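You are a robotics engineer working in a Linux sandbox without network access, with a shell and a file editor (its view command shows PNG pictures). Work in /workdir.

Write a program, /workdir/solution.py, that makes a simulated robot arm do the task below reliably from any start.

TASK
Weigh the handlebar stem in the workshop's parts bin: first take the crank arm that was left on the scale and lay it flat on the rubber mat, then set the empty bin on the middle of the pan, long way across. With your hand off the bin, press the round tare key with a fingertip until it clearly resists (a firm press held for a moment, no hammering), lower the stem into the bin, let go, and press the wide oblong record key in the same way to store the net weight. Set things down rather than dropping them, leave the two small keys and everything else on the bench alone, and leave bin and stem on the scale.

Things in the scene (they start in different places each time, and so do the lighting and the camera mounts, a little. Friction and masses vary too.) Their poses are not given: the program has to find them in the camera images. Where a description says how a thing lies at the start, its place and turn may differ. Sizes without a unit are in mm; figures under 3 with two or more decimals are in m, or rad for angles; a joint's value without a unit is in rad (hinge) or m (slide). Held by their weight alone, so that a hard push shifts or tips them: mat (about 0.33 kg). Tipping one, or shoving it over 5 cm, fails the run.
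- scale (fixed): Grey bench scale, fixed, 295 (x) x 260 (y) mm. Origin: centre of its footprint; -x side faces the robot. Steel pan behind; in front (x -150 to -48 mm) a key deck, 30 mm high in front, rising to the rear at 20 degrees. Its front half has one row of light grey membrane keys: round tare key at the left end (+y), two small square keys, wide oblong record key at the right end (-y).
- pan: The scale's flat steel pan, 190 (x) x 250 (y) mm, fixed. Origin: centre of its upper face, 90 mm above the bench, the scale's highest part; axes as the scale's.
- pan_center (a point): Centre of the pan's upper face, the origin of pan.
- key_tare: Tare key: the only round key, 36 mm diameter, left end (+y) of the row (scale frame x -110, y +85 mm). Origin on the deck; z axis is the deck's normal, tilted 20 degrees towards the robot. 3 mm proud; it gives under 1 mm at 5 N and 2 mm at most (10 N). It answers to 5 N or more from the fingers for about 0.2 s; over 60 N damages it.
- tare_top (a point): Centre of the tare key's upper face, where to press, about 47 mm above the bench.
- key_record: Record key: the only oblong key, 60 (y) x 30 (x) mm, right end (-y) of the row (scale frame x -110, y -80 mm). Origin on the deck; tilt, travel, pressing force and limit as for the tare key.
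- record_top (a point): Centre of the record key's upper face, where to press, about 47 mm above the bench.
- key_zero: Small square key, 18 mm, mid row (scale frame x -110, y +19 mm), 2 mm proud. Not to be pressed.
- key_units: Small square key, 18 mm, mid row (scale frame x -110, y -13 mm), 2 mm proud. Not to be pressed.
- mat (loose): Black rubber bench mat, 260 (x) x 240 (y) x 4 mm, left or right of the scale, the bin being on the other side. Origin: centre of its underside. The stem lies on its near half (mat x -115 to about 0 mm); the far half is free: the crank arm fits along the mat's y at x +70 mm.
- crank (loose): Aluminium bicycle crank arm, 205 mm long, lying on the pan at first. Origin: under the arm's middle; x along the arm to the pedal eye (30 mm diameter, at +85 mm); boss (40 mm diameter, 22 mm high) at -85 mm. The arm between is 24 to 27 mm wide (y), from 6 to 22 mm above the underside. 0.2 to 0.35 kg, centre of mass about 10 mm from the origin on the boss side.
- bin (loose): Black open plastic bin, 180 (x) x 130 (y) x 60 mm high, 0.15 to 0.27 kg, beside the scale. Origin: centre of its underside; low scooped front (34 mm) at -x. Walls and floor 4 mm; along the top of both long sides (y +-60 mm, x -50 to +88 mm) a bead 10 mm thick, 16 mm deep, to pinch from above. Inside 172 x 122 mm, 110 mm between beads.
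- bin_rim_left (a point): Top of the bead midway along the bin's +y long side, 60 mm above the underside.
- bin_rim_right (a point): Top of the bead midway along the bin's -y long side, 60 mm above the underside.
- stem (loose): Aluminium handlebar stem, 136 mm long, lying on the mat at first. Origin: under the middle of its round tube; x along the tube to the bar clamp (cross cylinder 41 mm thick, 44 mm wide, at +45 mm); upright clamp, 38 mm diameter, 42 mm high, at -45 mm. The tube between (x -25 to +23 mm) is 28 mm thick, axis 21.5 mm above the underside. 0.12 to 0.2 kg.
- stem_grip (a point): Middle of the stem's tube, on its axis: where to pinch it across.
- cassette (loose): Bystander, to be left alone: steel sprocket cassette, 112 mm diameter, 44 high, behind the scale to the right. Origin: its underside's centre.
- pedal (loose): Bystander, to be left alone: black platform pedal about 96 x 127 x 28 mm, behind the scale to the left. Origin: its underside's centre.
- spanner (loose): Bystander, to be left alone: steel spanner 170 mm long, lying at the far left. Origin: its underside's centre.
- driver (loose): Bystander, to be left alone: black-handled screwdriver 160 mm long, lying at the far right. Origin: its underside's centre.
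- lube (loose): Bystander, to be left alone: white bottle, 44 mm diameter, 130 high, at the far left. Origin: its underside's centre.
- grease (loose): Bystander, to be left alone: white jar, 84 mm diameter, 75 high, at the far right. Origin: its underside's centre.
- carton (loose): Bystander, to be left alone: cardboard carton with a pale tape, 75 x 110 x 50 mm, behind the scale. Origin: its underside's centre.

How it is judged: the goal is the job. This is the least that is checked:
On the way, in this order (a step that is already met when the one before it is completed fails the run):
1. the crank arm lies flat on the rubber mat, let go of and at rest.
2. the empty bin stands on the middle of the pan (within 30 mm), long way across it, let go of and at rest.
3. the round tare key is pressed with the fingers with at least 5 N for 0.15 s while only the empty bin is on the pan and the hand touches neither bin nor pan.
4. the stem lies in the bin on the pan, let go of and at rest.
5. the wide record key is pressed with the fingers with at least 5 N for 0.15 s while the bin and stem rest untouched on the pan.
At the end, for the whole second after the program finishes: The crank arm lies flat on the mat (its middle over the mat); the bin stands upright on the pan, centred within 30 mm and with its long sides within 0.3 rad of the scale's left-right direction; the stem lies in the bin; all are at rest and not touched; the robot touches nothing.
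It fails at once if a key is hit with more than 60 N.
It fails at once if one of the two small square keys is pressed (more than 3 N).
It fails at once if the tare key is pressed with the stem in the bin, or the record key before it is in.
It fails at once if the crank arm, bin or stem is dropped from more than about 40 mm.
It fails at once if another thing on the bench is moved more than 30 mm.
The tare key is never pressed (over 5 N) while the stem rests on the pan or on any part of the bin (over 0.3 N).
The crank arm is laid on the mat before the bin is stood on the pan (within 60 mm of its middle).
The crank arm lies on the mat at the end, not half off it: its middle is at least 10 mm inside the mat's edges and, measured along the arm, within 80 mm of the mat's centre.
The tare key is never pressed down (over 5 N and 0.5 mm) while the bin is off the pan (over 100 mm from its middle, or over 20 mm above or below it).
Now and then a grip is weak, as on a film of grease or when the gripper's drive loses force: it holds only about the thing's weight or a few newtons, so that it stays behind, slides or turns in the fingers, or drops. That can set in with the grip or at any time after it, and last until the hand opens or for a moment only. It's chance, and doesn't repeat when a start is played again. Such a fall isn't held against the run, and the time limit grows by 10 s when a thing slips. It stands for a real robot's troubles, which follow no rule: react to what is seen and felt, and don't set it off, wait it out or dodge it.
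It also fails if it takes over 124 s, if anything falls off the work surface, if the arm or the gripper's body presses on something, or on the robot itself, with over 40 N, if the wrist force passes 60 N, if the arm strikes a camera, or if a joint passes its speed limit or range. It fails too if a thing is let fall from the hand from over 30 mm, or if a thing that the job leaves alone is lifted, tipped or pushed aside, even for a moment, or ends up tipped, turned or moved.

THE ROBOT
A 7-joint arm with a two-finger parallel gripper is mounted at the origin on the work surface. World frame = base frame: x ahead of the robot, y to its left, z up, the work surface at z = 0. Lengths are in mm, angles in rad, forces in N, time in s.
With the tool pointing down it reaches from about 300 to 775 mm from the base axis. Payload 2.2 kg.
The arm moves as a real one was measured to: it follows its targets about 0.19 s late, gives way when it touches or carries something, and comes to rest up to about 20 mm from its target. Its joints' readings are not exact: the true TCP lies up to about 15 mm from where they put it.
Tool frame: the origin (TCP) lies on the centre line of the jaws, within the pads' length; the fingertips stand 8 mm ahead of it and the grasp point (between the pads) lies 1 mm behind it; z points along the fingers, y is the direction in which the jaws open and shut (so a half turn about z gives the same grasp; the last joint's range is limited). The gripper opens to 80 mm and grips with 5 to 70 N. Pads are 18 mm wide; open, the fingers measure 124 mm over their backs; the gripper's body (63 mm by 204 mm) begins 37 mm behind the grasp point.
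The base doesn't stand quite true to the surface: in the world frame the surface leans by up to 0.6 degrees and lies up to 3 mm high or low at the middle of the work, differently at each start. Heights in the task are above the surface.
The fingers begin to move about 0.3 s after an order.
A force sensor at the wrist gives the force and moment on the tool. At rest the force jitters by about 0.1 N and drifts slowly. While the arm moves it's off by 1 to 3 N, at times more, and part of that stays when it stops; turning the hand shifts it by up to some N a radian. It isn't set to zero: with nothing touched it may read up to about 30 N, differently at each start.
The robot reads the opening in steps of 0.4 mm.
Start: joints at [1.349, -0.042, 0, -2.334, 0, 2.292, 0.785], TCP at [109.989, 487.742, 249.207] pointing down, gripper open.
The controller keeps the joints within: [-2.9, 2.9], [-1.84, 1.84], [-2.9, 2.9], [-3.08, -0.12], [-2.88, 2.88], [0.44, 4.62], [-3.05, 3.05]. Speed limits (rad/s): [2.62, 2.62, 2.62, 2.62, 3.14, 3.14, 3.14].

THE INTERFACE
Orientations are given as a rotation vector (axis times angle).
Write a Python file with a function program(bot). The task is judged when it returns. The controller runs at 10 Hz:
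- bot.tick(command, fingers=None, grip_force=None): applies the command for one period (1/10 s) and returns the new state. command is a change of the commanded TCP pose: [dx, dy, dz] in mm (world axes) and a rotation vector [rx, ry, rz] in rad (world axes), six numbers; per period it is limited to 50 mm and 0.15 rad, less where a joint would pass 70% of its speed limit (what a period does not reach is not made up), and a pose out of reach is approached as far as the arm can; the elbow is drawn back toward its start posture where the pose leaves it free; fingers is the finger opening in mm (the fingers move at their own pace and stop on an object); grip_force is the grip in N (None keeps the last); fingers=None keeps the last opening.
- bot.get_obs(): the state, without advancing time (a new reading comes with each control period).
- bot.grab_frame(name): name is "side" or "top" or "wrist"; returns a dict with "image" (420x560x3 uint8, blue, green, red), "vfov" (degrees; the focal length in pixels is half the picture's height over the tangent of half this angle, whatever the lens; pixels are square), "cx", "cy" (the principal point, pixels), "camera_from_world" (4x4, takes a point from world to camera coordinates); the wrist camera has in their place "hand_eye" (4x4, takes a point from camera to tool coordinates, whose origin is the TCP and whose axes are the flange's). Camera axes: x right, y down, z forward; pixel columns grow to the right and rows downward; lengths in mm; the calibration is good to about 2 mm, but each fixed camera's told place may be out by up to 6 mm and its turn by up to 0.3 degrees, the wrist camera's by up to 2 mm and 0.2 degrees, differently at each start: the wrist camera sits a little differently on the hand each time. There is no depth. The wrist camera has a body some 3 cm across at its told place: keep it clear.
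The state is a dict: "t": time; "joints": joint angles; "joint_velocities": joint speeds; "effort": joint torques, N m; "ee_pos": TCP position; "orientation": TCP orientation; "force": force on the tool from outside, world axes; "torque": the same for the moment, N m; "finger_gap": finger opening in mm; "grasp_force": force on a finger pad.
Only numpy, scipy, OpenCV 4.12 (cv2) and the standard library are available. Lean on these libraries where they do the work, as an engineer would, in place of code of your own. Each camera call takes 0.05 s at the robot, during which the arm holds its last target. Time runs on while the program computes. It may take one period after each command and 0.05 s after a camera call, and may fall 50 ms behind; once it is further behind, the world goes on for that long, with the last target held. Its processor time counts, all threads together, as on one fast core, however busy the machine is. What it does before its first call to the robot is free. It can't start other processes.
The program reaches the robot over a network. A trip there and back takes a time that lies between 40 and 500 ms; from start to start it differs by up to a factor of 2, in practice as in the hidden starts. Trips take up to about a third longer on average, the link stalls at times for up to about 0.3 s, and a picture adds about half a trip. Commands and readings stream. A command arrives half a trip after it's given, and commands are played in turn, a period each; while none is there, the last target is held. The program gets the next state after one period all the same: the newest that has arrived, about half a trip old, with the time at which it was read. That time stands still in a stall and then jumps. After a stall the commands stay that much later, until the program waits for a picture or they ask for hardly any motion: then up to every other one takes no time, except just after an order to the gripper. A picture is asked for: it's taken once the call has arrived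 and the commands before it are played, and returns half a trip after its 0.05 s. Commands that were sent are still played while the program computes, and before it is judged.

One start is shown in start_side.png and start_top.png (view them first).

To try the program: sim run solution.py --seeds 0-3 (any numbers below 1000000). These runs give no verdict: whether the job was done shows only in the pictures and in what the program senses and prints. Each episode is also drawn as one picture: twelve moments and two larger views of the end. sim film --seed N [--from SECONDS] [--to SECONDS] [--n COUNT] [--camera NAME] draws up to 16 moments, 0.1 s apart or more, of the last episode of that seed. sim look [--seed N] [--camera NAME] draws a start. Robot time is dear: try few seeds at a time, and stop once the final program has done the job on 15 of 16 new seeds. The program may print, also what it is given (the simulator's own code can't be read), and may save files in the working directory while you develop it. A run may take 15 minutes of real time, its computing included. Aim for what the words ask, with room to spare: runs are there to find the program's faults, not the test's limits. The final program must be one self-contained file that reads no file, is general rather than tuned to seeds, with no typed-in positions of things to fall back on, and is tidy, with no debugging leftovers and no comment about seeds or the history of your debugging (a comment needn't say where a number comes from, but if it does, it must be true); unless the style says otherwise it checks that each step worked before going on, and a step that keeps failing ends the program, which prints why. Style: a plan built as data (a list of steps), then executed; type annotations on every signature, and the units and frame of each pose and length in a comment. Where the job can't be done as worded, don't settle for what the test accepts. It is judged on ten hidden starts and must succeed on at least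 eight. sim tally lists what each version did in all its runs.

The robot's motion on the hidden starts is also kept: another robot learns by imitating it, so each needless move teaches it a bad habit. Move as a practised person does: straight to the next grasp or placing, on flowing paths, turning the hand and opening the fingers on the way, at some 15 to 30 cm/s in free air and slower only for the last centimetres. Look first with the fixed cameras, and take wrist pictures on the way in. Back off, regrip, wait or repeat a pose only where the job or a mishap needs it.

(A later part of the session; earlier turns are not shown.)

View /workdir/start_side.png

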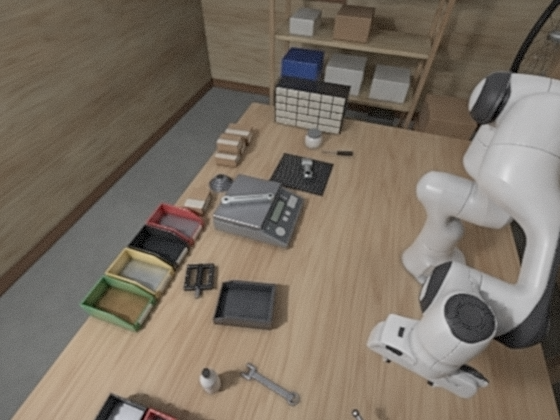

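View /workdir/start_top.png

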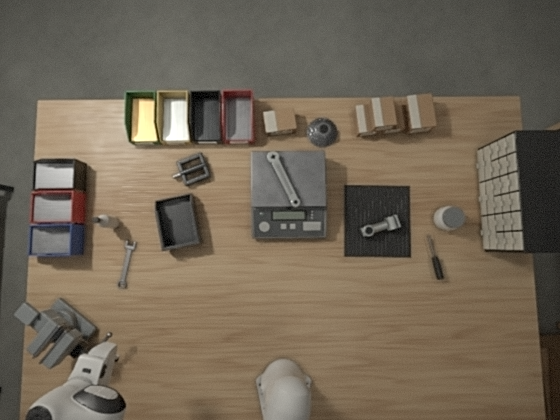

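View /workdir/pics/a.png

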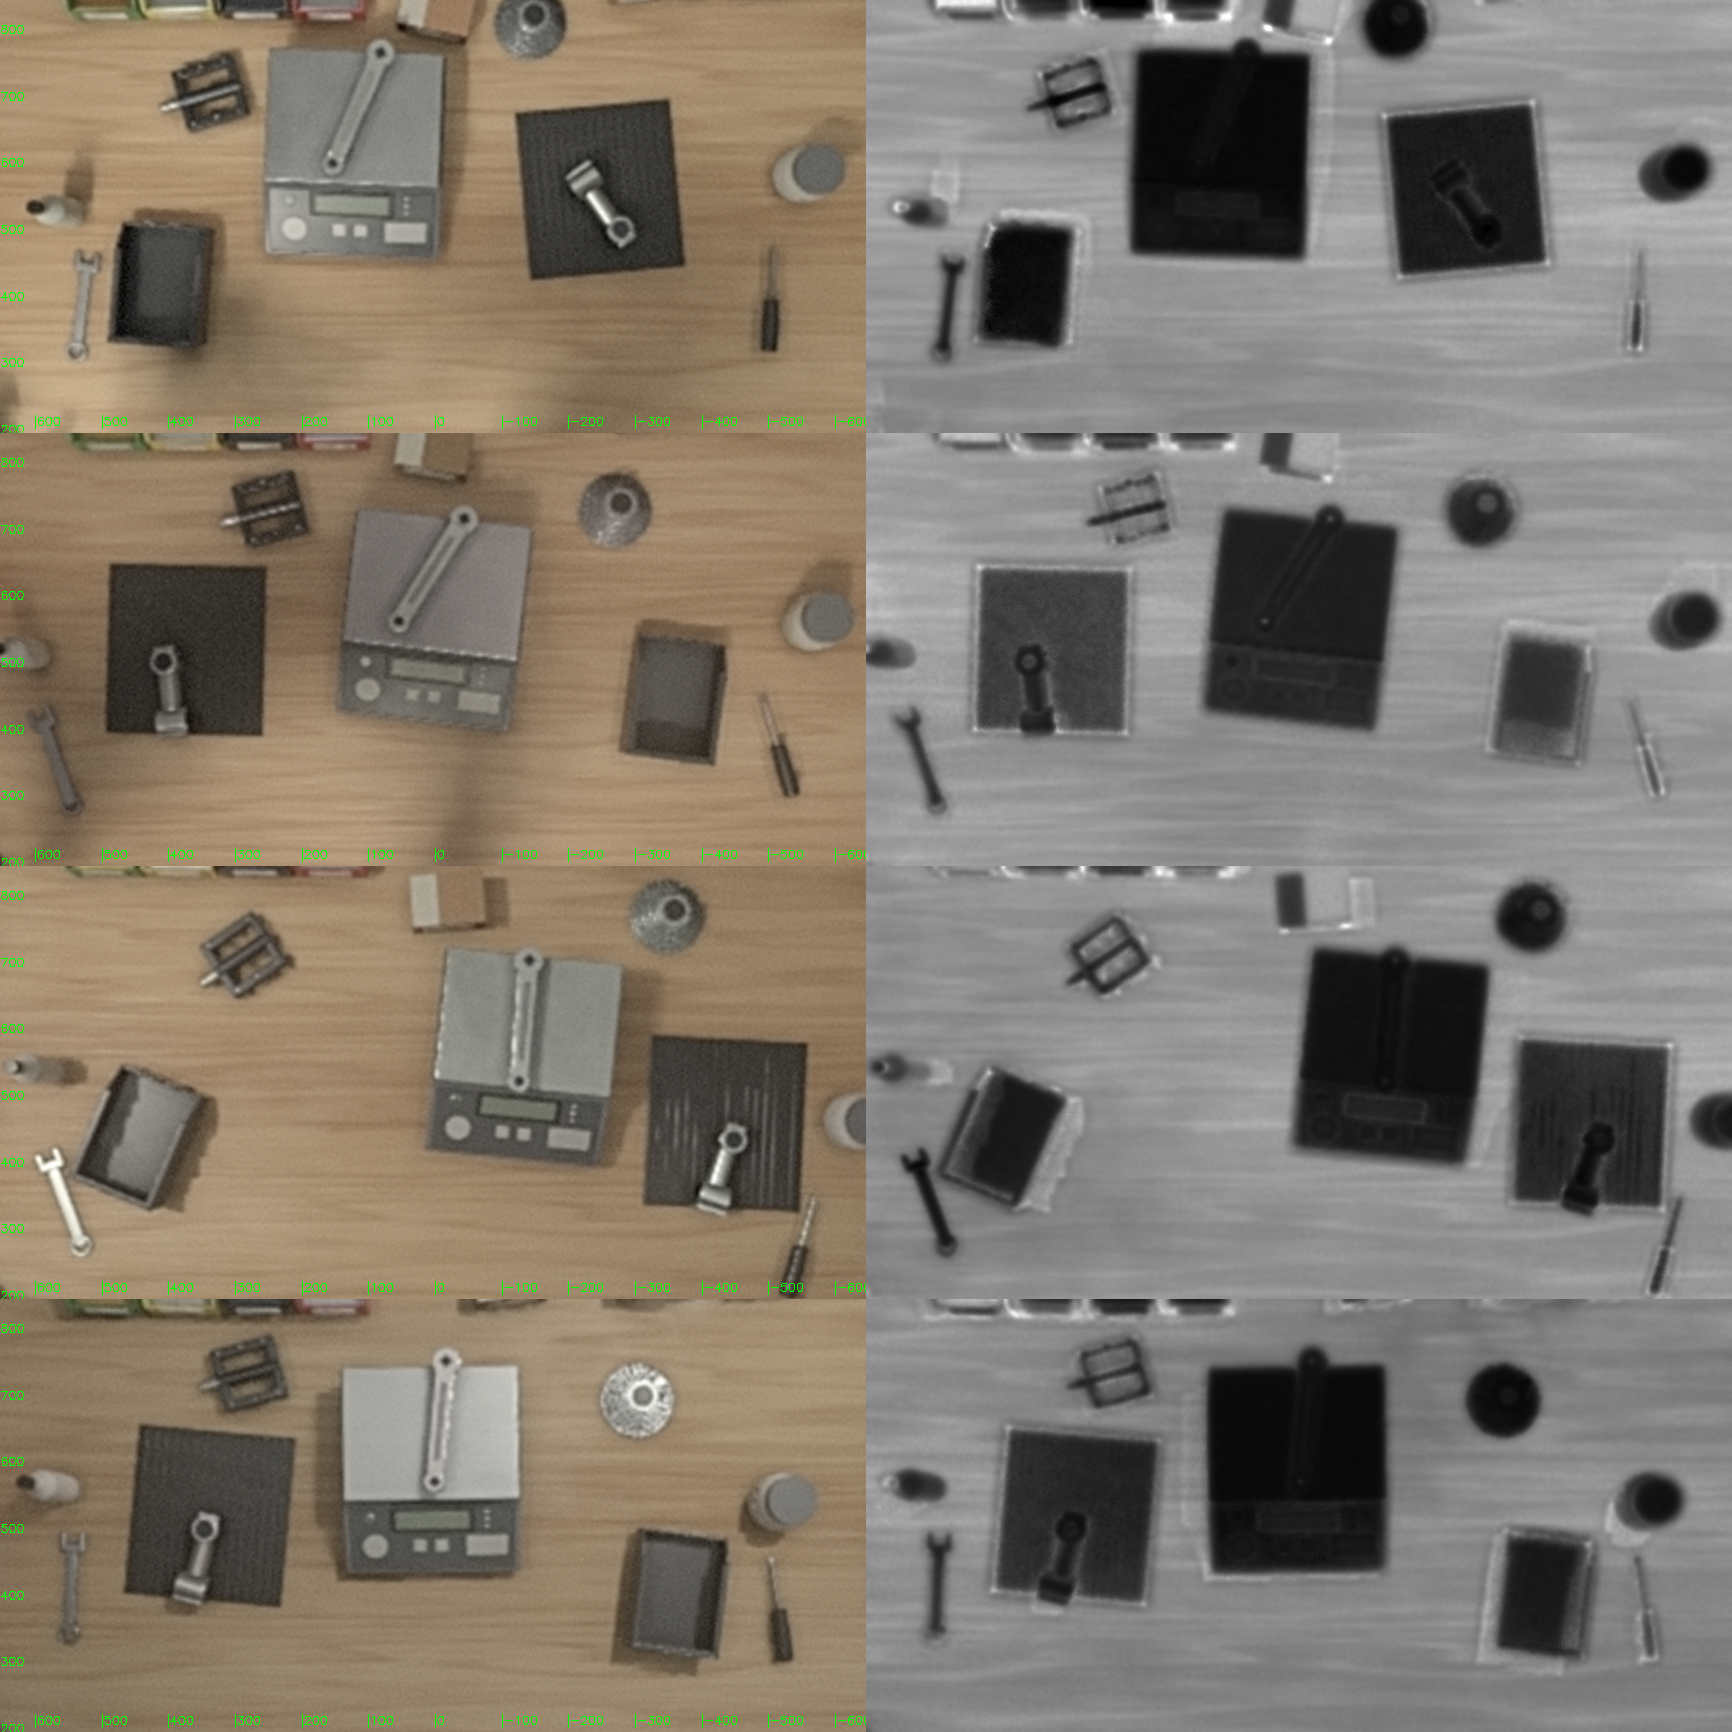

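```bash
cd /workdir; cat > probe1.py <<'E'
import pickle, time, cv2, numpy as np
from scipy.spatial.transform import Rotation as R
def ortho(f,z,x0,x1,y0,y1,s):
    F=210/np.tan(np.radians(f['vfov'])/2);K=np.array([[F,0,f['cx']],[0,F,f['cy']],[0,0,1]])
    P=K@f['camera_from_world'][:3]
    A=np.array([[0,-s,x1],[-s,0,y1],[0,0,z],[0,0,1.]])
    return cv2.warpPerspective(f['image'],P@A,(int((y1-y0)/s),int((x1-x0)/s)),flags=cv2.INTER_CUBIC|cv2.WARP_INVERSE_MAP)
def down(yaw,tilt=0): return R.from_euler('z',yaw)*R.from_euler('y',-tilt)*R.from_euler('x',np.pi)
def program(bot):
    o=bot.get_obs(); top=bot.grab_frame('top'); side=bot.grab_frame('side')
    im=cv2.GaussianBlur(ortho(top,30,250,800,-600,600,3),(0,0),1).astype(float)
    c=im[...,2]-im[...,0]; m=(c<.45*np.median(c)).astype('u1')
    m=cv2.morphologyEx(m,cv2.MORPH_OPEN,cv2.getStructuringElement(2,(39,39)))
    n,l,st,ce=cv2.connectedComponentsWithStats(m)
    idx=1+np.argsort(-st[1:,4])[:3]
    sc,mat,bn=[np.array([800-3*ce[i,1],600-3*ce[i,0]]) for i in idx]
    print(sc,mat,bn)
    S={'p':o['ee_pos'].copy(),'r':R.from_rotvec(o['orientation'])}
    log=[];pics=[]
    def tick(p,r,**k):
        o=bot.tick(np.r_[p-S['p'],(r*S['r'].inv()).as_rotvec()],**k);S['p']=p;S['r']=r
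        log.append((p,r.as_rotvec(),o));return o
    def go(p,r,wait=10,**k):
        p=np.array(p,float);p0,r0=S['p'],S['r'];rv=(r*r0.inv()).as_rotvec()
        n=int(10*max(np.linalg.norm(p-p0)/200,np.linalg.norm(rv)/.7,.8))
        for i in range(1,n+1):
            s=(1-np.cos(np.pi*i/n))/2; tick(p0+s*(p-p0),R.from_rotvec(rv*s)*r0,**k)
        f=bot.grab_frame('wrist');pics.append((f,bot.get_obs(),len(log)))
        for i in range(wait): tick(p,r)
        f=bot.grab_frame('wrist');pics.append((f,bot.get_obs(),len(log)))
    go([sc[0]+40,sc[1],240],down(0))
    go([sc[0]+40,sc[1],180],down(0))
    go([sc[0]-160,sc[1]+80,150],down(0,.35),fingers=0)
    go([sc[0]-160,sc[1]-80,150],down(0,.35))
    go([sc[0]-100,sc[1],230],down(0),fingers=80)
    go([*mat,200],down(0))
    go([*mat,130],down(1.2))
    go([*mat,220],down(0))
    go([*bn,220],down(0))
    go([bn[0],bn[1]-60*np.sign(bn[1]),150],down(0))
    pickle.dump((top,side,log,pics),open('/workdir/data/p%d.pkl'%(sc[1]),'wb'))
E
sim run probe1.py --seeds 0-1; ls data/p*
```

```text
seed 0: ran (35.43 s)
  peaks (forces smoothed over 0.04 s; joint_speed as a share of its limit): {'wrist_N': 2.1, 'joint_speed': 0.66}
  printed:
    [536.48974039  40.43045006] [466.56241656 349.77787049] [ 490.33170135 -375.10648715]
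seed 1: ran (36.06 s)
  peaks (forces smoothed over 0.04 s; joint_speed as a share of its limit): {'wrist_N': 1.86, 'joint_speed': 0.52}
  printed:
    [622.3042273  117.81912682] [ 565.58176531 -249.35049607] [423.30690642 410.37106661]
seed 0 drawn, picture: /workdir/pics/film_22_0.png
seed 1 drawn, picture: /workdir/pics/film_22_1.png
2 run
data/p117.pkl
data/p40.pkl
```

```bash
cd /workdir; cat > v.py <<'E'
import pickle,cv2,numpy as np
from scipy.spatial.transform import Rotation as R
np.set_printoptions(precision=1,suppress=True,linewidth=200)
for n,o in (('p117','a'),('p40','b')):
    top,side,log,pics=pickle.load(open(f'data/{n}.pkl','rb'))
    ims=[pics[i][0]['image'] for i in (1,3,5,7,9,11,13,17,19)]
    cv2.imwrite(f'pics/{o}.png',np.vstack([np.hstack(ims[i:i+3]) for i in (0,3,6)]))
    for f,ob,k in pics:
        p,r,lo=log[k-1]
        print('%.2f %.2f'%(lo['t'],ob['t']),p,lo['ee_pos']-p,ob['ee_pos']-p,np.degrees((R.from_rotvec(ob['orientation'])*R.from_rotvec(r).inv()).as_rotvec()),ob['force'],ob['joints'])
for p,r,ob in log[:110]: print('%.2f'%ob['t'],p,ob['ee_pos']-p,np.degrees((R.from_rotvec(ob['orientation'])*R.from_rotvec(r).inv()).as_rotvec()),ob['force'],ob['finger_gap'],round(ob['grasp_force'],1))
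E
python3 v.py
```

View /workdir/pics/a.png

View /workdir/pics/b.png

```text
3.98 4.38 [662.3 117.8 240. ] [-26.6   8.2  -0.3] [-2.4 -3.3 -3.1] [-0.6 -1.1  1.3] [ -0.9 -10.9  -4.9] [ 0.4  0.5 -0.3 -1.7  0.1  2.1  0.8]
5.38 5.78 [662.3 117.8 240. ] [-0.3  0.1 -4.5] [ 0.2  0.3 -5.1] [ 0.3 -0.8  0.9] [ -1.4 -10.8  -4.7] [ 0.3  0.5 -0.2 -1.7  0.1  2.1  0.9]
6.58 6.97 [662.3 117.8 180. ] [-1.1  0.3 35. ] [-0.   0.2 -2.2] [0.1 0.7 0.8] [ -1.  -10.5  -5.2] [ 0.3  0.5 -0.1 -1.7  0.1  2.2  0.9]
7.97 8.38 [662.3 117.8 180. ] [ 0.3  0.1 -3.7] [ 0.3  0.1 -4.1] [0.1 0.7 0.8] [ -1.  -11.   -4.4] [ 0.3  0.5 -0.1 -1.7  0.1  2.2  0.9]
9.38 9.78 [462.3 197.8 150. ] [ 98.4 -20.7  -0.9] [ 5.3  3.4 -7.4] [-1.2  0.9  0.4] [ -3.4 -10.9  -5.2] [ 0.6  0.2 -0.2 -2.5 -0.6  3.   1.7]
10.78 11.18 [462.3 197.8 150. ] [ 4.1 -0.4 -4.7] [ 4.  -0.3 -4.7] [-1.2  0.5  0.4] [ -1.1 -10.8  -5.6] [ 0.6  0.1 -0.2 -2.5 -0.6  3.   1.7]
11.97 12.38 [462.3  37.8 150. ] [ 9.9 86.4 -8.6] [ 6.4 -5.3 -5.5] [-1.   0.8 -0.6] [ -1.9 -12.3  -5.8] [ 0.3  0.1 -0.3 -2.7 -0.3  3.1  1.1]
13.38 13.78 [462.3  37.8 150. ] [ 4.2  0.4 -5.2] [ 4.2  0.4 -5.3] [-0.6  0.8 -0.2] [ -1.3 -10.7  -5.5] [ 0.2  0.1 -0.2 -2.7 -0.3  3.1  1.1]
14.57 14.97 [522.3 117.8 230. ] [-34.9 -46.8 -52. ] [-3.5 -3.2  4.2] [-0.5 -2.  -0.3] [ -0.3 -10.6  -4. ] [ 0.3  0.1 -0.  -2.3 -0.   2.4  1. ]
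15.97 16.38 [522.3 117.8 230. ] [-0.5 -2.2 -3.2] [-0.7 -1.6 -3.2] [-0.7 -1.1 -0.2] [ -1.3 -11.1  -4.9] [ 0.3  0.1 -0.  -2.2 -0.   2.3  1. ]
18.18 18.57 [ 565.6 -249.4  200. ] [-12.   45.2   4.2] [-4.1 -1.6 -2.5] [-1.3 -0.6 -0.6] [ -1.2 -11.5  -5.3] [-0.2  0.3 -0.2 -2.   0.1  2.3  0.3]
19.57 19.98 [ 565.6 -249.4  200. ] [-0.5  1.4 -3.2] [-0.   2.  -3.5] [-0.2 -1.  -0.4] [ -1.3 -11.4  -5.2] [-0.3  0.4 -0.1 -2.   0.1  2.3  0.3]
21.68 22.07 [ 565.6 -249.4  130. ] [-2.3  2.5  9.8] [-2.3  2.9 -0.3] [ 0.8  0.8 -1.6] [  2.3 -11.3  -5.1] [-0.5  0.5  0.1 -2.  -0.   2.4 -0.8]
23.07 23.47 [ 565.6 -249.4  130. ] [-2.1  3.2 -0.4] [-2.1  3.1 -0.3] [ 0.8  0.8 -0.8] [  1.7 -11.1  -4.6] [-0.5  0.5  0.1 -2.  -0.   2.4 -0.8]
25.17 25.56 [ 565.6 -249.4  220. ] [  3.   -2.7 -20.2] [ 2.7 -2.8 -7.6] [-0.8 -0.7  1.9] [ -0.8 -11.   -5.4] [-0.3  0.3 -0.1 -1.9  0.   2.3  0.3]
26.56 26.96 [ 565.6 -249.4  220. ] [ 2.6 -2.7 -7.5] [ 3.1 -1.6 -7.7] [-0.6 -0.7  1.1] [ -0.9 -11.1  -5.1] [-0.3  0.3 -0.1 -1.9  0.   2.3  0.3]
30.26 30.65 [423.3 410.4 220. ] [  0.6 -27.2  -1.2] [-2.6 -1.4 -2.3] [ 1.  -0.3  0.9] [ -1.1 -10.4  -4.6] [ 0.5  0.2  0.3 -2.1 -0.1  2.3  1.6]
31.65 32.05 [423.3 410.4 220. ] [ 0.4 -2.3 -3.4] [ 1.1 -2.6 -3.7] [ 0.1 -1.1  0.8] [ -1.2 -10.7  -4.9] [ 0.6  0.2  0.2 -2.1 -0.1  2.3  1.6]
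32.85 33.24 [423.3 350.4 150. ] [ 3.4 32.3 39. ] [ 1.4  0.4 -1.5] [-1.4  0.1 -0.4] [ -1.  -11.4  -4.7] [ 0.6  0.3  0.1 -2.2 -0.1  2.5  1.5]
34.24 34.64 [423.3 350.4 150. ] [ 2.  -0.9 -2.3] [ 1.8 -0.7 -2.4] [-1.2  0.2 -0.5] [ -1.  -10.9  -4.6] [ 0.6  0.3  0.1 -2.2 -0.1  2.5  1.5]
3.83 4.20 [576.5  40.4 240. ] [-21.7  13.1  -0.7] [-2.4 -2.7 -2.6] [-0.9 -1.2  0.3] [  9.1   8.4 -19.2] [ 0.4  0.2 -0.4 -2.1  0.1  2.3  0.8]
5.20 5.57 [576.5  40.4 240. ] [-0.5 -0.2 -3.9] [-0.2  0.5 -4.3] [ 0.2 -1.   0.4] [  8.6   8.2 -19.4] [ 0.3  0.2 -0.3 -2.1  0.1  2.3  0.8]
6.37 6.74 [576.5  40.4 180. ] [-1.1  0.2 32.9] [-0.  -0.3 -1.4] [-0.4  0.8  0.5] [  8.6   8.6 -20. ] [ 0.3  0.3 -0.2 -2.1  0.1  2.4  0.8]
7.74 8.12 [576.5  40.4 180. ] [ 0.2  0.5 -3.1] [ 0.2  0.5 -3.5] [0.3 0.8 0.6] [  9.1   8.9 -19.5] [ 0.2  0.3 -0.1 -2.1  0.1  2.4  0.8]
9.12 9.49 [376.5 120.4 150. ] [ 87.3 -23.2  -1.5] [ 3.5  2.3 -5.6] [-0.5  1.3  0.4] [  7.1   8.7 -18.4] [ 0.1 -0.1  0.1 -2.9 -0.8  3.1  1.7]
10.49 10.87 [376.5 120.4 150. ] [ 2.2 -0.2 -3.7] [ 2.2 -0.1 -3.7] [-0.8  0.9  0.5] [  8.6   8.3 -18.1] [ 0.  -0.1  0.1 -2.9 -0.8  3.1  1.7]
11.67 12.03 [376.5 -39.6 150. ] [ 8.5 70.7 -5.1] [ 3.5 -7.  -3.5] [-1.2  0.9 -0.6] [  8.4   6.9 -18.8] [ 0.2 -0.1 -0.5 -2.9 -0.6  3.1  1.1]
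13.03 13.40 [376.5 -39.6 150. ] [ 2.8 -3.  -3.4] [ 2.8 -3.  -3.4] [-1.   0.8 -0.2] [  8.3   8.8 -18.2] [ 0.2 -0.2 -0.5 -3.  -0.6  3.1  1.1]
14.20 14.57 [436.5  40.4 230. ] [-30.8 -41.9 -47.1] [-2.3 -1.   1.9] [-0.2 -1.9 -0.5] [  9.3   8.6 -18.4] [ 0.5 -0.2 -0.5 -2.6 -0.2  2.4  1. ]
15.57 15.93 [436.5  40.4 230. ] [-1.1  0.2 -1.9] [-1.2  0.1 -2. ] [-0.6 -1.  -0.5] [  8.9   8.5 -19.4] [ 0.4 -0.2 -0.3 -2.6 -0.1  2.4  1. ]
17.43 17.80 [466.6 349.8 200. ] [-10.8 -53.6   6.9] [-1.9 -3.8 -3.2] [ 0.3 -1.   1.1] [  8.9   9.3 -19. ] [ 0.6  0.2  0.  -2.1 -0.   2.4  1.4]
18.80 19.17 [466.6 349.8 200. ] [ 0.3 -2.  -3.4] [ 0.3 -2.  -3.4] [ 0.3 -1.   1.1] [  9.1   8.5 -19.4] [ 0.6  0.3  0.  -2.1 -0.   2.4  1.4]
20.87 21.23 [466.6 349.8 130. ] [-1.5 -1.1  9.2] [-1.7 -1.   0.1] [-0.2  0.7 -1.7] [  7.   11.5 -19.2] [ 0.5  0.4  0.1 -2.1 -0.1  2.5  0.3]
22.23 22.60 [466.6 349.8 130. ] [-1.4 -1.2  0.1] [-0.9 -1.8 -0.2] [-0.4  0.5 -0.7] [  6.4  12.  -19.3] [ 0.5  0.4  0.1 -2.1 -0.1  2.5  0.3]
24.30 24.67 [466.6 349.8 220. ] [  4.4   0.  -18.8] [ 4.3 -0.5 -7.6] [-0.2 -1.1  1.8] [  8.2   9.  -19.2] [ 0.7  0.2 -0.1 -2.1  0.   2.3  1.4]
25.67 26.03 [466.6 349.8 220. ] [ 4.3 -0.6 -7.5] [ 4.3 -0.6 -7.5] [-0.2 -1.1  1.2] [  8.5   8.7 -19.3] [ 0.7  0.2 -0.1 -2.1  0.   2.3  1.4]
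29.63 30.00 [ 490.3 -375.1  220. ] [-6.3 21.7 -0.5] [-2.7  1.1 -2.4] [-1.2 -0.4 -0.7] [  8.8   8.5 -19.8] [-0.3  0.3 -0.3 -2.   0.1  2.3  0.1]
31.00 31.50 [ 490.3 -375.1  220. ] [ 0.6  2.3 -3.8] [ 1.   1.7 -4.6] [-0.2 -0.9 -0. ] [  8.8   8.6 -19.2] [-0.4  0.3 -0.2 -1.9  0.1  2.3  0.1]
32.30 32.67 [ 490.3 -315.1  150. ] [  3.  -29.6  35.7] [ 1.4 -0.6 -1.8] [1.  0.3 0.7] [  8.8   8.6 -20.2] [-0.5  0.4 -0.1 -2.1  0.1  2.4  0.1]
33.67 34.03 [ 490.3 -315.1  150. ] [ 1.7  0.4 -2.6] [ 1.6  0.2 -2.8] [0.9 0.4 0.8] [  8.6   8.7 -19.2] [-0.5  0.4 -0.1 -2.1  0.1  2.4  0.2]
0.73 [111.1 486.4 246.6] [-1.1  1.1  0. ] [0.  0.  0.2] [  6.   11.6 -19.5] 80.358 0.0
0.83 [114.4 483.2 246.6] [-4.5  4.3  0.1] [-0.   0.   0.7] [  6.1  11.5 -19.4] 80.358 0.0
0.93 [120.  477.9 246.5] [-10.    9.6   0.1] [-0.   0.   1.7] [  6.1  11.6 -19.6] 80.358 0.0
1.03 [127.7 470.5 246.4] [-17.7  17.    0.3] [-0.   0.   2.9] [  6.1  11.6 -19.3] 80.358 0.0
1.13 [137.5 461.1 246.3] [-26.6  26.2   0.4] [-0.   0.   4.5] [  5.9  12.1 -19.6] 80.358 0.0
1.23 [149.3 449.8 246.1] [-35.1  36.   -0.2] [-0.1  0.1  6. ] [  5.6  12.  -19.6] 80.358 0.0
1.33 [162.9 436.8 245.9] [-42.4  45.5  -1.9] [-0.4  0.2  7.4] [  4.6  12.3 -19.7] 80.358 0.0
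1.43 [178.3 422.  245.7] [-48.6  54.1  -3.7] [-0.6  0.3  8.8] [  6.   11.4 -20. ] 80.358 0.0
1.53 [195.2 405.8 245.4] [-54.2  61.6  -4.8] [-0.9  0.5 10. ] [  4.9  12.7 -20.2] 80.358 0.0
1.63 [213.6 388.2 245.2] [-59.6  68.   -4.9] [-1.   0.7 11.2] [  6.3  12.  -18.7] 80.358 0.0
1.73 [233.2 369.4 244.9] [-64.5  73.4  -4.3] [-1.   0.9 12.2] [  7.2  12.8 -19.7] 80.358 0.0
1.83 [253.9 349.5 244.6] [-68.8  77.8  -3.6] [-1.1  1.  13.1] [  6.2  12.3 -19.7] 80.358 0.0
1.93 [275.5 328.9 244.3] [-72.5  81.3  -2.9] [-1.1  1.1 13.8] [  7.7  11.9 -19. ] 80.358 0.0
2.03 [297.7 307.6 244. ] [-75.5  84.   -2.4] [-1.1  1.1 14.5] [  7.9  12.2 -19.4] 80.358 0.0
2.13 [320.3 285.9 243.7] [-77.9  85.8  -2. ] [-1.   1.1 15. ] [  6.4  11.8 -18.9] 80.358 0.0
2.23 [343.2 264.  243.3] [-79.8  86.7  -1.6] [-1.   1.1 15.3] [  6.9  12.1 -19.2] 80.358 0.0
2.33 [366.1 242.1 243. ] [-81.   86.8  -1.2] [-0.9  1.1 15.5] [  7.8  13.  -19.5] 80.358 0.0
2.43 [388.7 220.4 242.7] [-81.7  86.1  -0.8] [-0.7  1.1 15.6] [  8.1  11.5 -20.9] 80.358 0.0
2.53 [410.9 199.1 242.4] [-82.2  84.6  -0.5] [-0.6  1.1 15.4] [  5.   10.6 -19.5] 80.358 0.0
2.63 [432.5 178.4 242.1] [-83.5  81.7  -0.4] [-0.3  1.  15.1] [  8.3  10.3 -19.8] 80.358 0.0
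2.73 [453.2 158.6 241.8] [-85.5  77.8   0.2] [ 0.1  0.9 14.5] [  9.   11.2 -21.6] 80.358 0.0
2.83 [472.8 139.8 241.5] [-85.9  73.8   1.7] [ 0.3  0.7 13.9] [  8.4  11.2 -19.8] 80.358 0.0
2.93 [491.2 122.2 241.2] [-84.2  69.5   3.3] [ 0.3  0.4 13.3] [  8.5  10.8 -19.1] 80.358 0.0
3.03 [508.2 105.9 241. ] [-80.8  64.7   4.4] [ 0.1  0.1 12.7] [  9.2   8.9 -17.4] 80.358 0.0
3.13 [523.5  91.2 240.8] [-76.3  60.    4.6] [-0.1 -0.1 11.7] [  8.3   9.4 -19.4] 80.358 0.0
3.23 [537.2  78.1 240.6] [-70.8  55.2   4.4] [-0.1 -0.3 10.5] [  9.4   8.6 -20.2] 80.358 0.0
3.33 [548.9  66.8 240.4] [-64.3  50.    3.7] [-0.2 -0.5  9.3] [  9.2   8.5 -20.3] 80.358 0.0
3.43 [558.7  57.4 240.3] [-56.7  44.1   2.9] [-0.2 -0.7  8. ] [  8.4   9.2 -18.4] 80.358 0.0
3.53 [566.4  50.1 240.1] [-48.4  37.6   2. ] [-0.3 -1.   6.7] [  9.7   9.1 -21.1] 80.358 0.0
3.63 [572.   44.7 240.1] [-39.5  30.2   1. ] [-0.4 -1.2  5.3] [  8.1   8.5 -21.1] 80.358 0.0
3.73 [575.4  41.5 240. ] [-30.6  21.9  -0. ] [-0.5 -1.3  4. ] [  8.9   8.6 -19.5] 80.358 0.0
3.83 [576.5  40.4 240. ] [-21.7  13.1  -0.7] [-0.7 -1.3  2.6] [  9.5   8.1 -19. ] 80.358 0.0
4.30 [576.5  40.4 240. ] [-1.4 -2.7 -2.8] [-0.9 -1.1  0.3] [  9.1   8.4 -19.6] 80.358 0.0
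4.40 [576.5  40.4 240. ] [-1.3 -2.2 -2.8] [-0.9 -1.1  0.4] [  8.3   8.6 -19.8] 80.358 0.0
4.50 [576.5  40.4 240. ] [-1.2 -1.8 -2.7] [-0.9 -1.1  0.4] [  8.8   8.5 -19.7] 80.358 0.0
4.60 [576.5  40.4 240. ] [-1.2 -1.4 -2.8] [-0.9 -1.1  0.4] [  8.8   8.6 -19.6] 80.358 0.0
4.70 [576.5  40.4 240. ] [-1.1 -0.9 -3. ] [-0.8 -1.1  0.4] [  8.4   8.5 -19.4] 80.358 0.0
4.80 [576.5  40.4 240. ] [-1.  -0.8 -3.2] [-0.6 -1.1  0.4] [  8.5   8.5 -19.7] 80.358 0.0
4.90 [576.5  40.4 240. ] [-0.9 -0.7 -3.4] [-0.5 -1.1  0.4] [  8.7   8.5 -19.6] 80.358 0.0
5.00 [576.5  40.4 240. ] [-0.8 -0.6 -3.6] [-0.4 -1.   0.4] [  8.5   8.4 -19.6] 80.358 0.0
5.10 [576.5  40.4 240. ] [-0.7 -0.4 -3.7] [-0.3 -1.   0.4] [  8.4   8.5 -19.8] 80.358 0.0
5.20 [576.5  40.4 240. ] [-0.5 -0.2 -3.9] [-0.2 -1.   0.4] [  8.3   8.1 -19.6] 80.358 0.0
5.67 [576.5  40.4 237.7] [-0.2  0.4 -2. ] [ 0.2 -1.   0.4] [  8.7   8.4 -19.3] 80.358 0.0
5.77 [576.5  40.4 231.2] [-0.2  0.4  4.5] [ 0.2 -1.   0.4] [  8.7   8.3 -19.6] 80.358 0.0
5.87 [576.5  40.4 221.5] [-0.2  0.5 14.2] [ 0.2 -1.   0.4] [  8.7   8.4 -19.5] 80.358 0.0
5.97 [576.5  40.4 210. ] [-0.2  0.8 25.6] [ 0.3 -0.9  0.4] [  8.9   8.2 -19.1] 80.358 0.0
6.07 [576.5  40.4 198.5] [-0.4  1.  36. ] [ 0.3 -0.8  0.4] [  8.8   9.  -18.9] 80.358 0.0
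6.17 [576.5  40.4 188.8] [-1.1  0.9 41.8] [ 0.3 -0.4  0.4] [  8.5   8.4 -18.4] 80.358 0.0
6.27 [576.5  40.4 182.3] [-1.8  0.5 40.9] [0.2 0.1 0.4] [  7.7   8.1 -19.2] 80.358 0.0
6.37 [576.5  40.4 180. ] [-1.1  0.2 32.9] [0.  0.3 0.4] [  8.5   8.1 -19.3] 80.358 0.0
6.84 [576.5  40.4 180. ] [-0.  -0.4 -2.4] [-0.4  0.8  0.5] [  8.3   8.7 -19.6] 80.358 0.0
6.94 [576.5  40.4 180. ] [ 0.1 -0.5 -2.3] [-0.4  0.8  0.5] [  8.4   8.8 -19.5] 80.358 0.0
7.04 [576.5  40.4 180. ] [ 0.1 -0.5 -2.3] [-0.4  0.8  0.5] [  8.3   8.8 -19.6] 80.358 0.0
7.14 [576.5  40.4 180. ] [ 0.1 -0.3 -2.4] [-0.4  0.8  0.5] [  8.4   9.  -19.2] 80.358 0.0
7.24 [576.5  40.4 180. ] [ 0.1 -0.1 -2.5] [-0.3  0.8  0.5] [  8.8   9.1 -19.8] 80.358 0.0
7.34 [576.5  40.4 180. ] [ 0.1  0.1 -2.6] [-0.2  0.8  0.5] [  8.9   8.5 -19.7] 80.358 0.0
7.44 [576.5  40.4 180. ] [ 0.1  0.2 -2.8] [-0.1  0.8  0.4] [  8.6   8.6 -19.8] 80.358 0.0
7.54 [576.5  40.4 180. ] [ 0.2  0.2 -2.9] [-0.   0.8  0.4] [  9.    8.9 -19.7] 80.358 0.0
7.64 [576.5  40.4 180. ] [ 0.2  0.4 -3. ] [0.1 0.8 0.4] [  9.1   8.7 -19.7] 80.358 0.0
7.74 [576.5  40.4 180. ] [ 0.2  0.5 -3.1] [0.2 0.8 0.4] [  9.1   8.9 -19.7] 80.358 0.0
8.22 [571.6  42.4 179.3] [ 5.1 -1.6 -2.7] [0.3 1.3 0.6] [  9.    8.7 -19.5] 80.358 0.0
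8.32 [557.4  48.1 177.1] [19.3 -7.3 -0.6] [0.2 2.7 0.6] [  9.1   8.8 -19.4] 80.358 0.0
8.42 [535.3  56.9 173.8] [ 41.4 -16.    2.7] [0.2 4.9 0.6] [  8.9   8.6 -19.4] 80.358 0.0
8.52 [507.4  68.1 169.6] [ 69.8 -26.6   6.8] [0.2 7.5 0.7] [  9.1   8.6 -19.1] 80.358 0.0
8.62 [476.5  80.4 165. ] [ 99.3 -36.9   9. ] [0.1 9.7 0.6] [ 10.1   7.  -19.5] 80.358 0.0
8.72 [445.6  92.8 160.4] [122.1 -44.4   8.3] [-0.  11.3  0.5] [ 10.6   7.6 -18.1] 75.048 0.0
8.82 [417.7 103.9 156.2] [133.5 -47.5   6.1] [-0.3 11.8  0.4] [ 10.1   8.4 -20.6] 65.49 0.0
8.92 [395.6 112.8 152.9] [131.3 -44.6   3.7] [-0.7 11.3  0.3] [  9.    8.2 -18.1] 55.577999999999996 0.0
9.02 [381.4 118.5 150.7] [115.4 -36.    1.3] [-1.1  9.7  0.2] [  8.8   8.2 -18.3] 45.666 0.0
9.12 [376.5 120.4 150. ] [ 87.3 -23.2  -1.5] [-1.4  7.2  0.4] [  7.6   7.6 -17.6] 35.754 0.0
9.59 [376.5 120.4 150. ] [ 1.9  0.2 -4.3] [-0.7  1.1  0.4] [  8.7   8.2 -18. ] 0.354 0.0
9.69 [376.5 120.4 150. ] [ 2.4 -0.5 -3.6] [-0.7  1.   0.4] [  8.7   8.1 -18.2] 0.354 0.0
9.79 [376.5 120.4 150. ] [ 2.3 -0.5 -3.6] [-0.7  1.   0.4] [  8.5   8.2 -18.3] 0.354 0.0
9.89 [376.5 120.4 150. ] [ 2.3 -0.4 -3.6] [-0.7  1.   0.4] [  8.3   8.  -18.3] 0.354 0.0
9.99 [376.5 120.4 150. ] [ 2.3 -0.3 -3.6] [-0.7  1.   0.4] [  8.3   8.2 -18.2] 0.354 0.0
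10.09 [376.5 120.4 150. ] [ 2.2 -0.1 -3.6] [-0.7  1.   0.4] [  8.4   8.2 -18. ] 0.354 0.0
10.19 [376.5 120.4 150. ] [ 2.2 -0.1 -3.7] [-0.7  1.   0.4] [  8.7   8.4 -18.1] 0.354 0.0
10.29 [376.5 120.4 150. ] [ 2.2 -0.1 -3.7] [-0.7  1.   0.4] [  8.6   8.1 -18.1] 0.354 0.0
10.39 [376.5 120.4 150. ] [ 2.2 -0.2 -3.7] [-0.7  1.   0.4] [  8.6   8.3 -18.4] 0.354 0.0
10.49 [376.5 120.4 150. ] [ 2.2 -0.2 -3.7] [-0.7  1.   0.4] [  8.5   8.1 -18.2] 0.354 0.0
10.97 [376.5 114.3 150. ] [ 2.2  5.9 -3.7] [-0.8  0.9  0.4] [  8.5   8.3 -18.1] 0.354 0.0
11.07 [376.5  97.  150. ] [ 2.2 23.3 -3.7] [-0.8  0.9  0.5] [  8.6   8.4 -18.1] 0.354 0.0
11.17 [376.5  71.  150. ] [ 2.2 49.2 -3.7] [-0.8  0.9  0.4] [  8.4   8.5 -18.1] 0.354 0.0
11.27 [376.5  40.4 150. ] [ 2.6 78.9 -3.7] [-0.7  0.9  0.3] [  8.1   9.  -18. ] 0.354 0.0
11.37 [376.5   9.8 150. ] [  3.3 103.9  -4. ] [-0.6  0.9 -0.1] [  8.2   9.8 -18.2] 0.354 0.0
11.47 [376.5 -16.1 150. ] [  4.7 113.2  -4.6] [-0.7  1.  -0.1] [  8.2  10.1 -20.1] 0.354 0.0
11.57 [376.5 -33.5 150. ] [  7.  101.3  -5.1] [-0.7  1.1 -0.1] [  8.1   9.9 -18.8] 0.354 0.0
11.67 [376.5 -39.6 150. ] [ 8.5 70.7 -5.1] [-0.9  1.  -0.3] [  9.    7.  -17.6] 0.354 0.0
12.13 [376.5 -39.6 150. ] [ 3.  -6.  -3.2] [-1.1  0.8 -0.5] [  8.7   8.3 -18.6] 0.354 0.0
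12.23 [376.5 -39.6 150. ] [ 2.8 -3.9 -3.3] [-1.   0.8 -0.3] [  8.6   8.8 -18.2] 0.354 0.0
12.33 [376.5 -39.6 150. ] [ 2.8 -3.1 -3.4] [-1.   0.8 -0.2] [  8.5   9.1 -18.1] 0.354 0.0
12.43 [376.5 -39.6 150. ] [ 2.8 -3.  -3.4] [-1.   0.8 -0.2] [  8.3   8.9 -18.2] 0.354 0.0
12.53 [376.5 -39.6 150. ] [ 2.8 -3.  -3.4] [-1.   0.8 -0.2] [  8.4   8.9 -18.2] 0.354 0.0
12.63 [376.5 -39.6 150. ] [ 2.8 -3.  -3.4] [-1.   0.8 -0.2] [  8.3   8.9 -18. ] 0.354 0.0
12.73 [376.5 -39.6 150. ] [ 2.8 -3.  -3.4] [-1.   0.8 -0.2] [  8.3   8.9 -18.3] 0.354 0.0
12.83 [376.5 -39.6 150. ] [ 2.8 -3.  -3.4] [-1.   0.8 -0.2] [  8.4   8.8 -18.1] 0.354 0.0
12.93 [376.5 -39.6 150. ] [ 2.8 -3.  -3.4] [-1.   0.8 -0.2] [  8.3   8.9 -18.2] 0.354 0.0
13.03 [376.5 -39.6 150. ] [ 2.8 -3.  -3.4] [-1.   0.8 -0.2] [  8.4   8.8 -18.1] 0.354 0.0
13.50 [378.8 -36.5 153. ] [ 0.5 -6.1 -6.4] [-1.   0.1 -0.2] [  8.4   8.8 -18.2] 0.354 0.0
13.60 [385.3 -27.9 161.7] [ -6.  -14.7 -15.1] [-1.  -2.1 -0.2] [  8.3   8.8 -18.2] 0.354 0.0
13.70 [395.  -14.9 174.7] [-15.7 -27.7 -28.1] [-1.  -5.4 -0.2] [  8.4   8.7 -18.3] 0.354 0.0
13.80 [406.5   0.4 190. ] [-26.6 -41.8 -42.9] [-0.8 -9.2 -0.3] [  8.3   7.6 -17.7] 0.354 0.0
13.90 [418.   15.7 205.3] [-37.5 -53.2 -57.5] [ -0.7 -12.1  -0.5] [  6.7   7.3 -19. ] 0.354 0.0
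14.00 [427.7  28.7 218.3] [-42.9 -58.3 -65.6] [ -1.  -12.8  -0.7] [  7.5   8.3 -18.6] 6.018 0.0
14.10 [434.2  37.4 227. ] [-39.9 -54.1 -61.9] [ -1.1 -11.7  -0.8] [  8.    9.  -17.9] 15.222 0.0
14.20 [436.5  40.4 230. ] [-30.8 -41.9 -47.1] [-0.9 -9.1 -0.9] [  8.6   8.9 -19.3] 25.134 0.0
14.67 [436.5  40.4 230. ] [-0.4  0.1  1.2] [-0.4 -1.6 -0.5] [  9.1   8.9 -19.2] 71.862 0.0
14.77 [436.5  40.4 230. ] [-0.7 -0.2 -1.3] [-0.5 -1.3 -0.5] [  8.8   8.6 -19.2] 78.942 0.0
14.87 [436.5  40.4 230. ] [-1.  -0.4 -2.7] [-0.6 -1.1 -0.5] [  8.6   8.4 -19.8] 80.00399999999999 0.0
14.97 [436.5  40.4 230. ] [-1.1 -0.2 -3. ] [-0.6 -1.  -0.5] [  8.7   8.4 -19.3] 80.00399999999999 0.0
```

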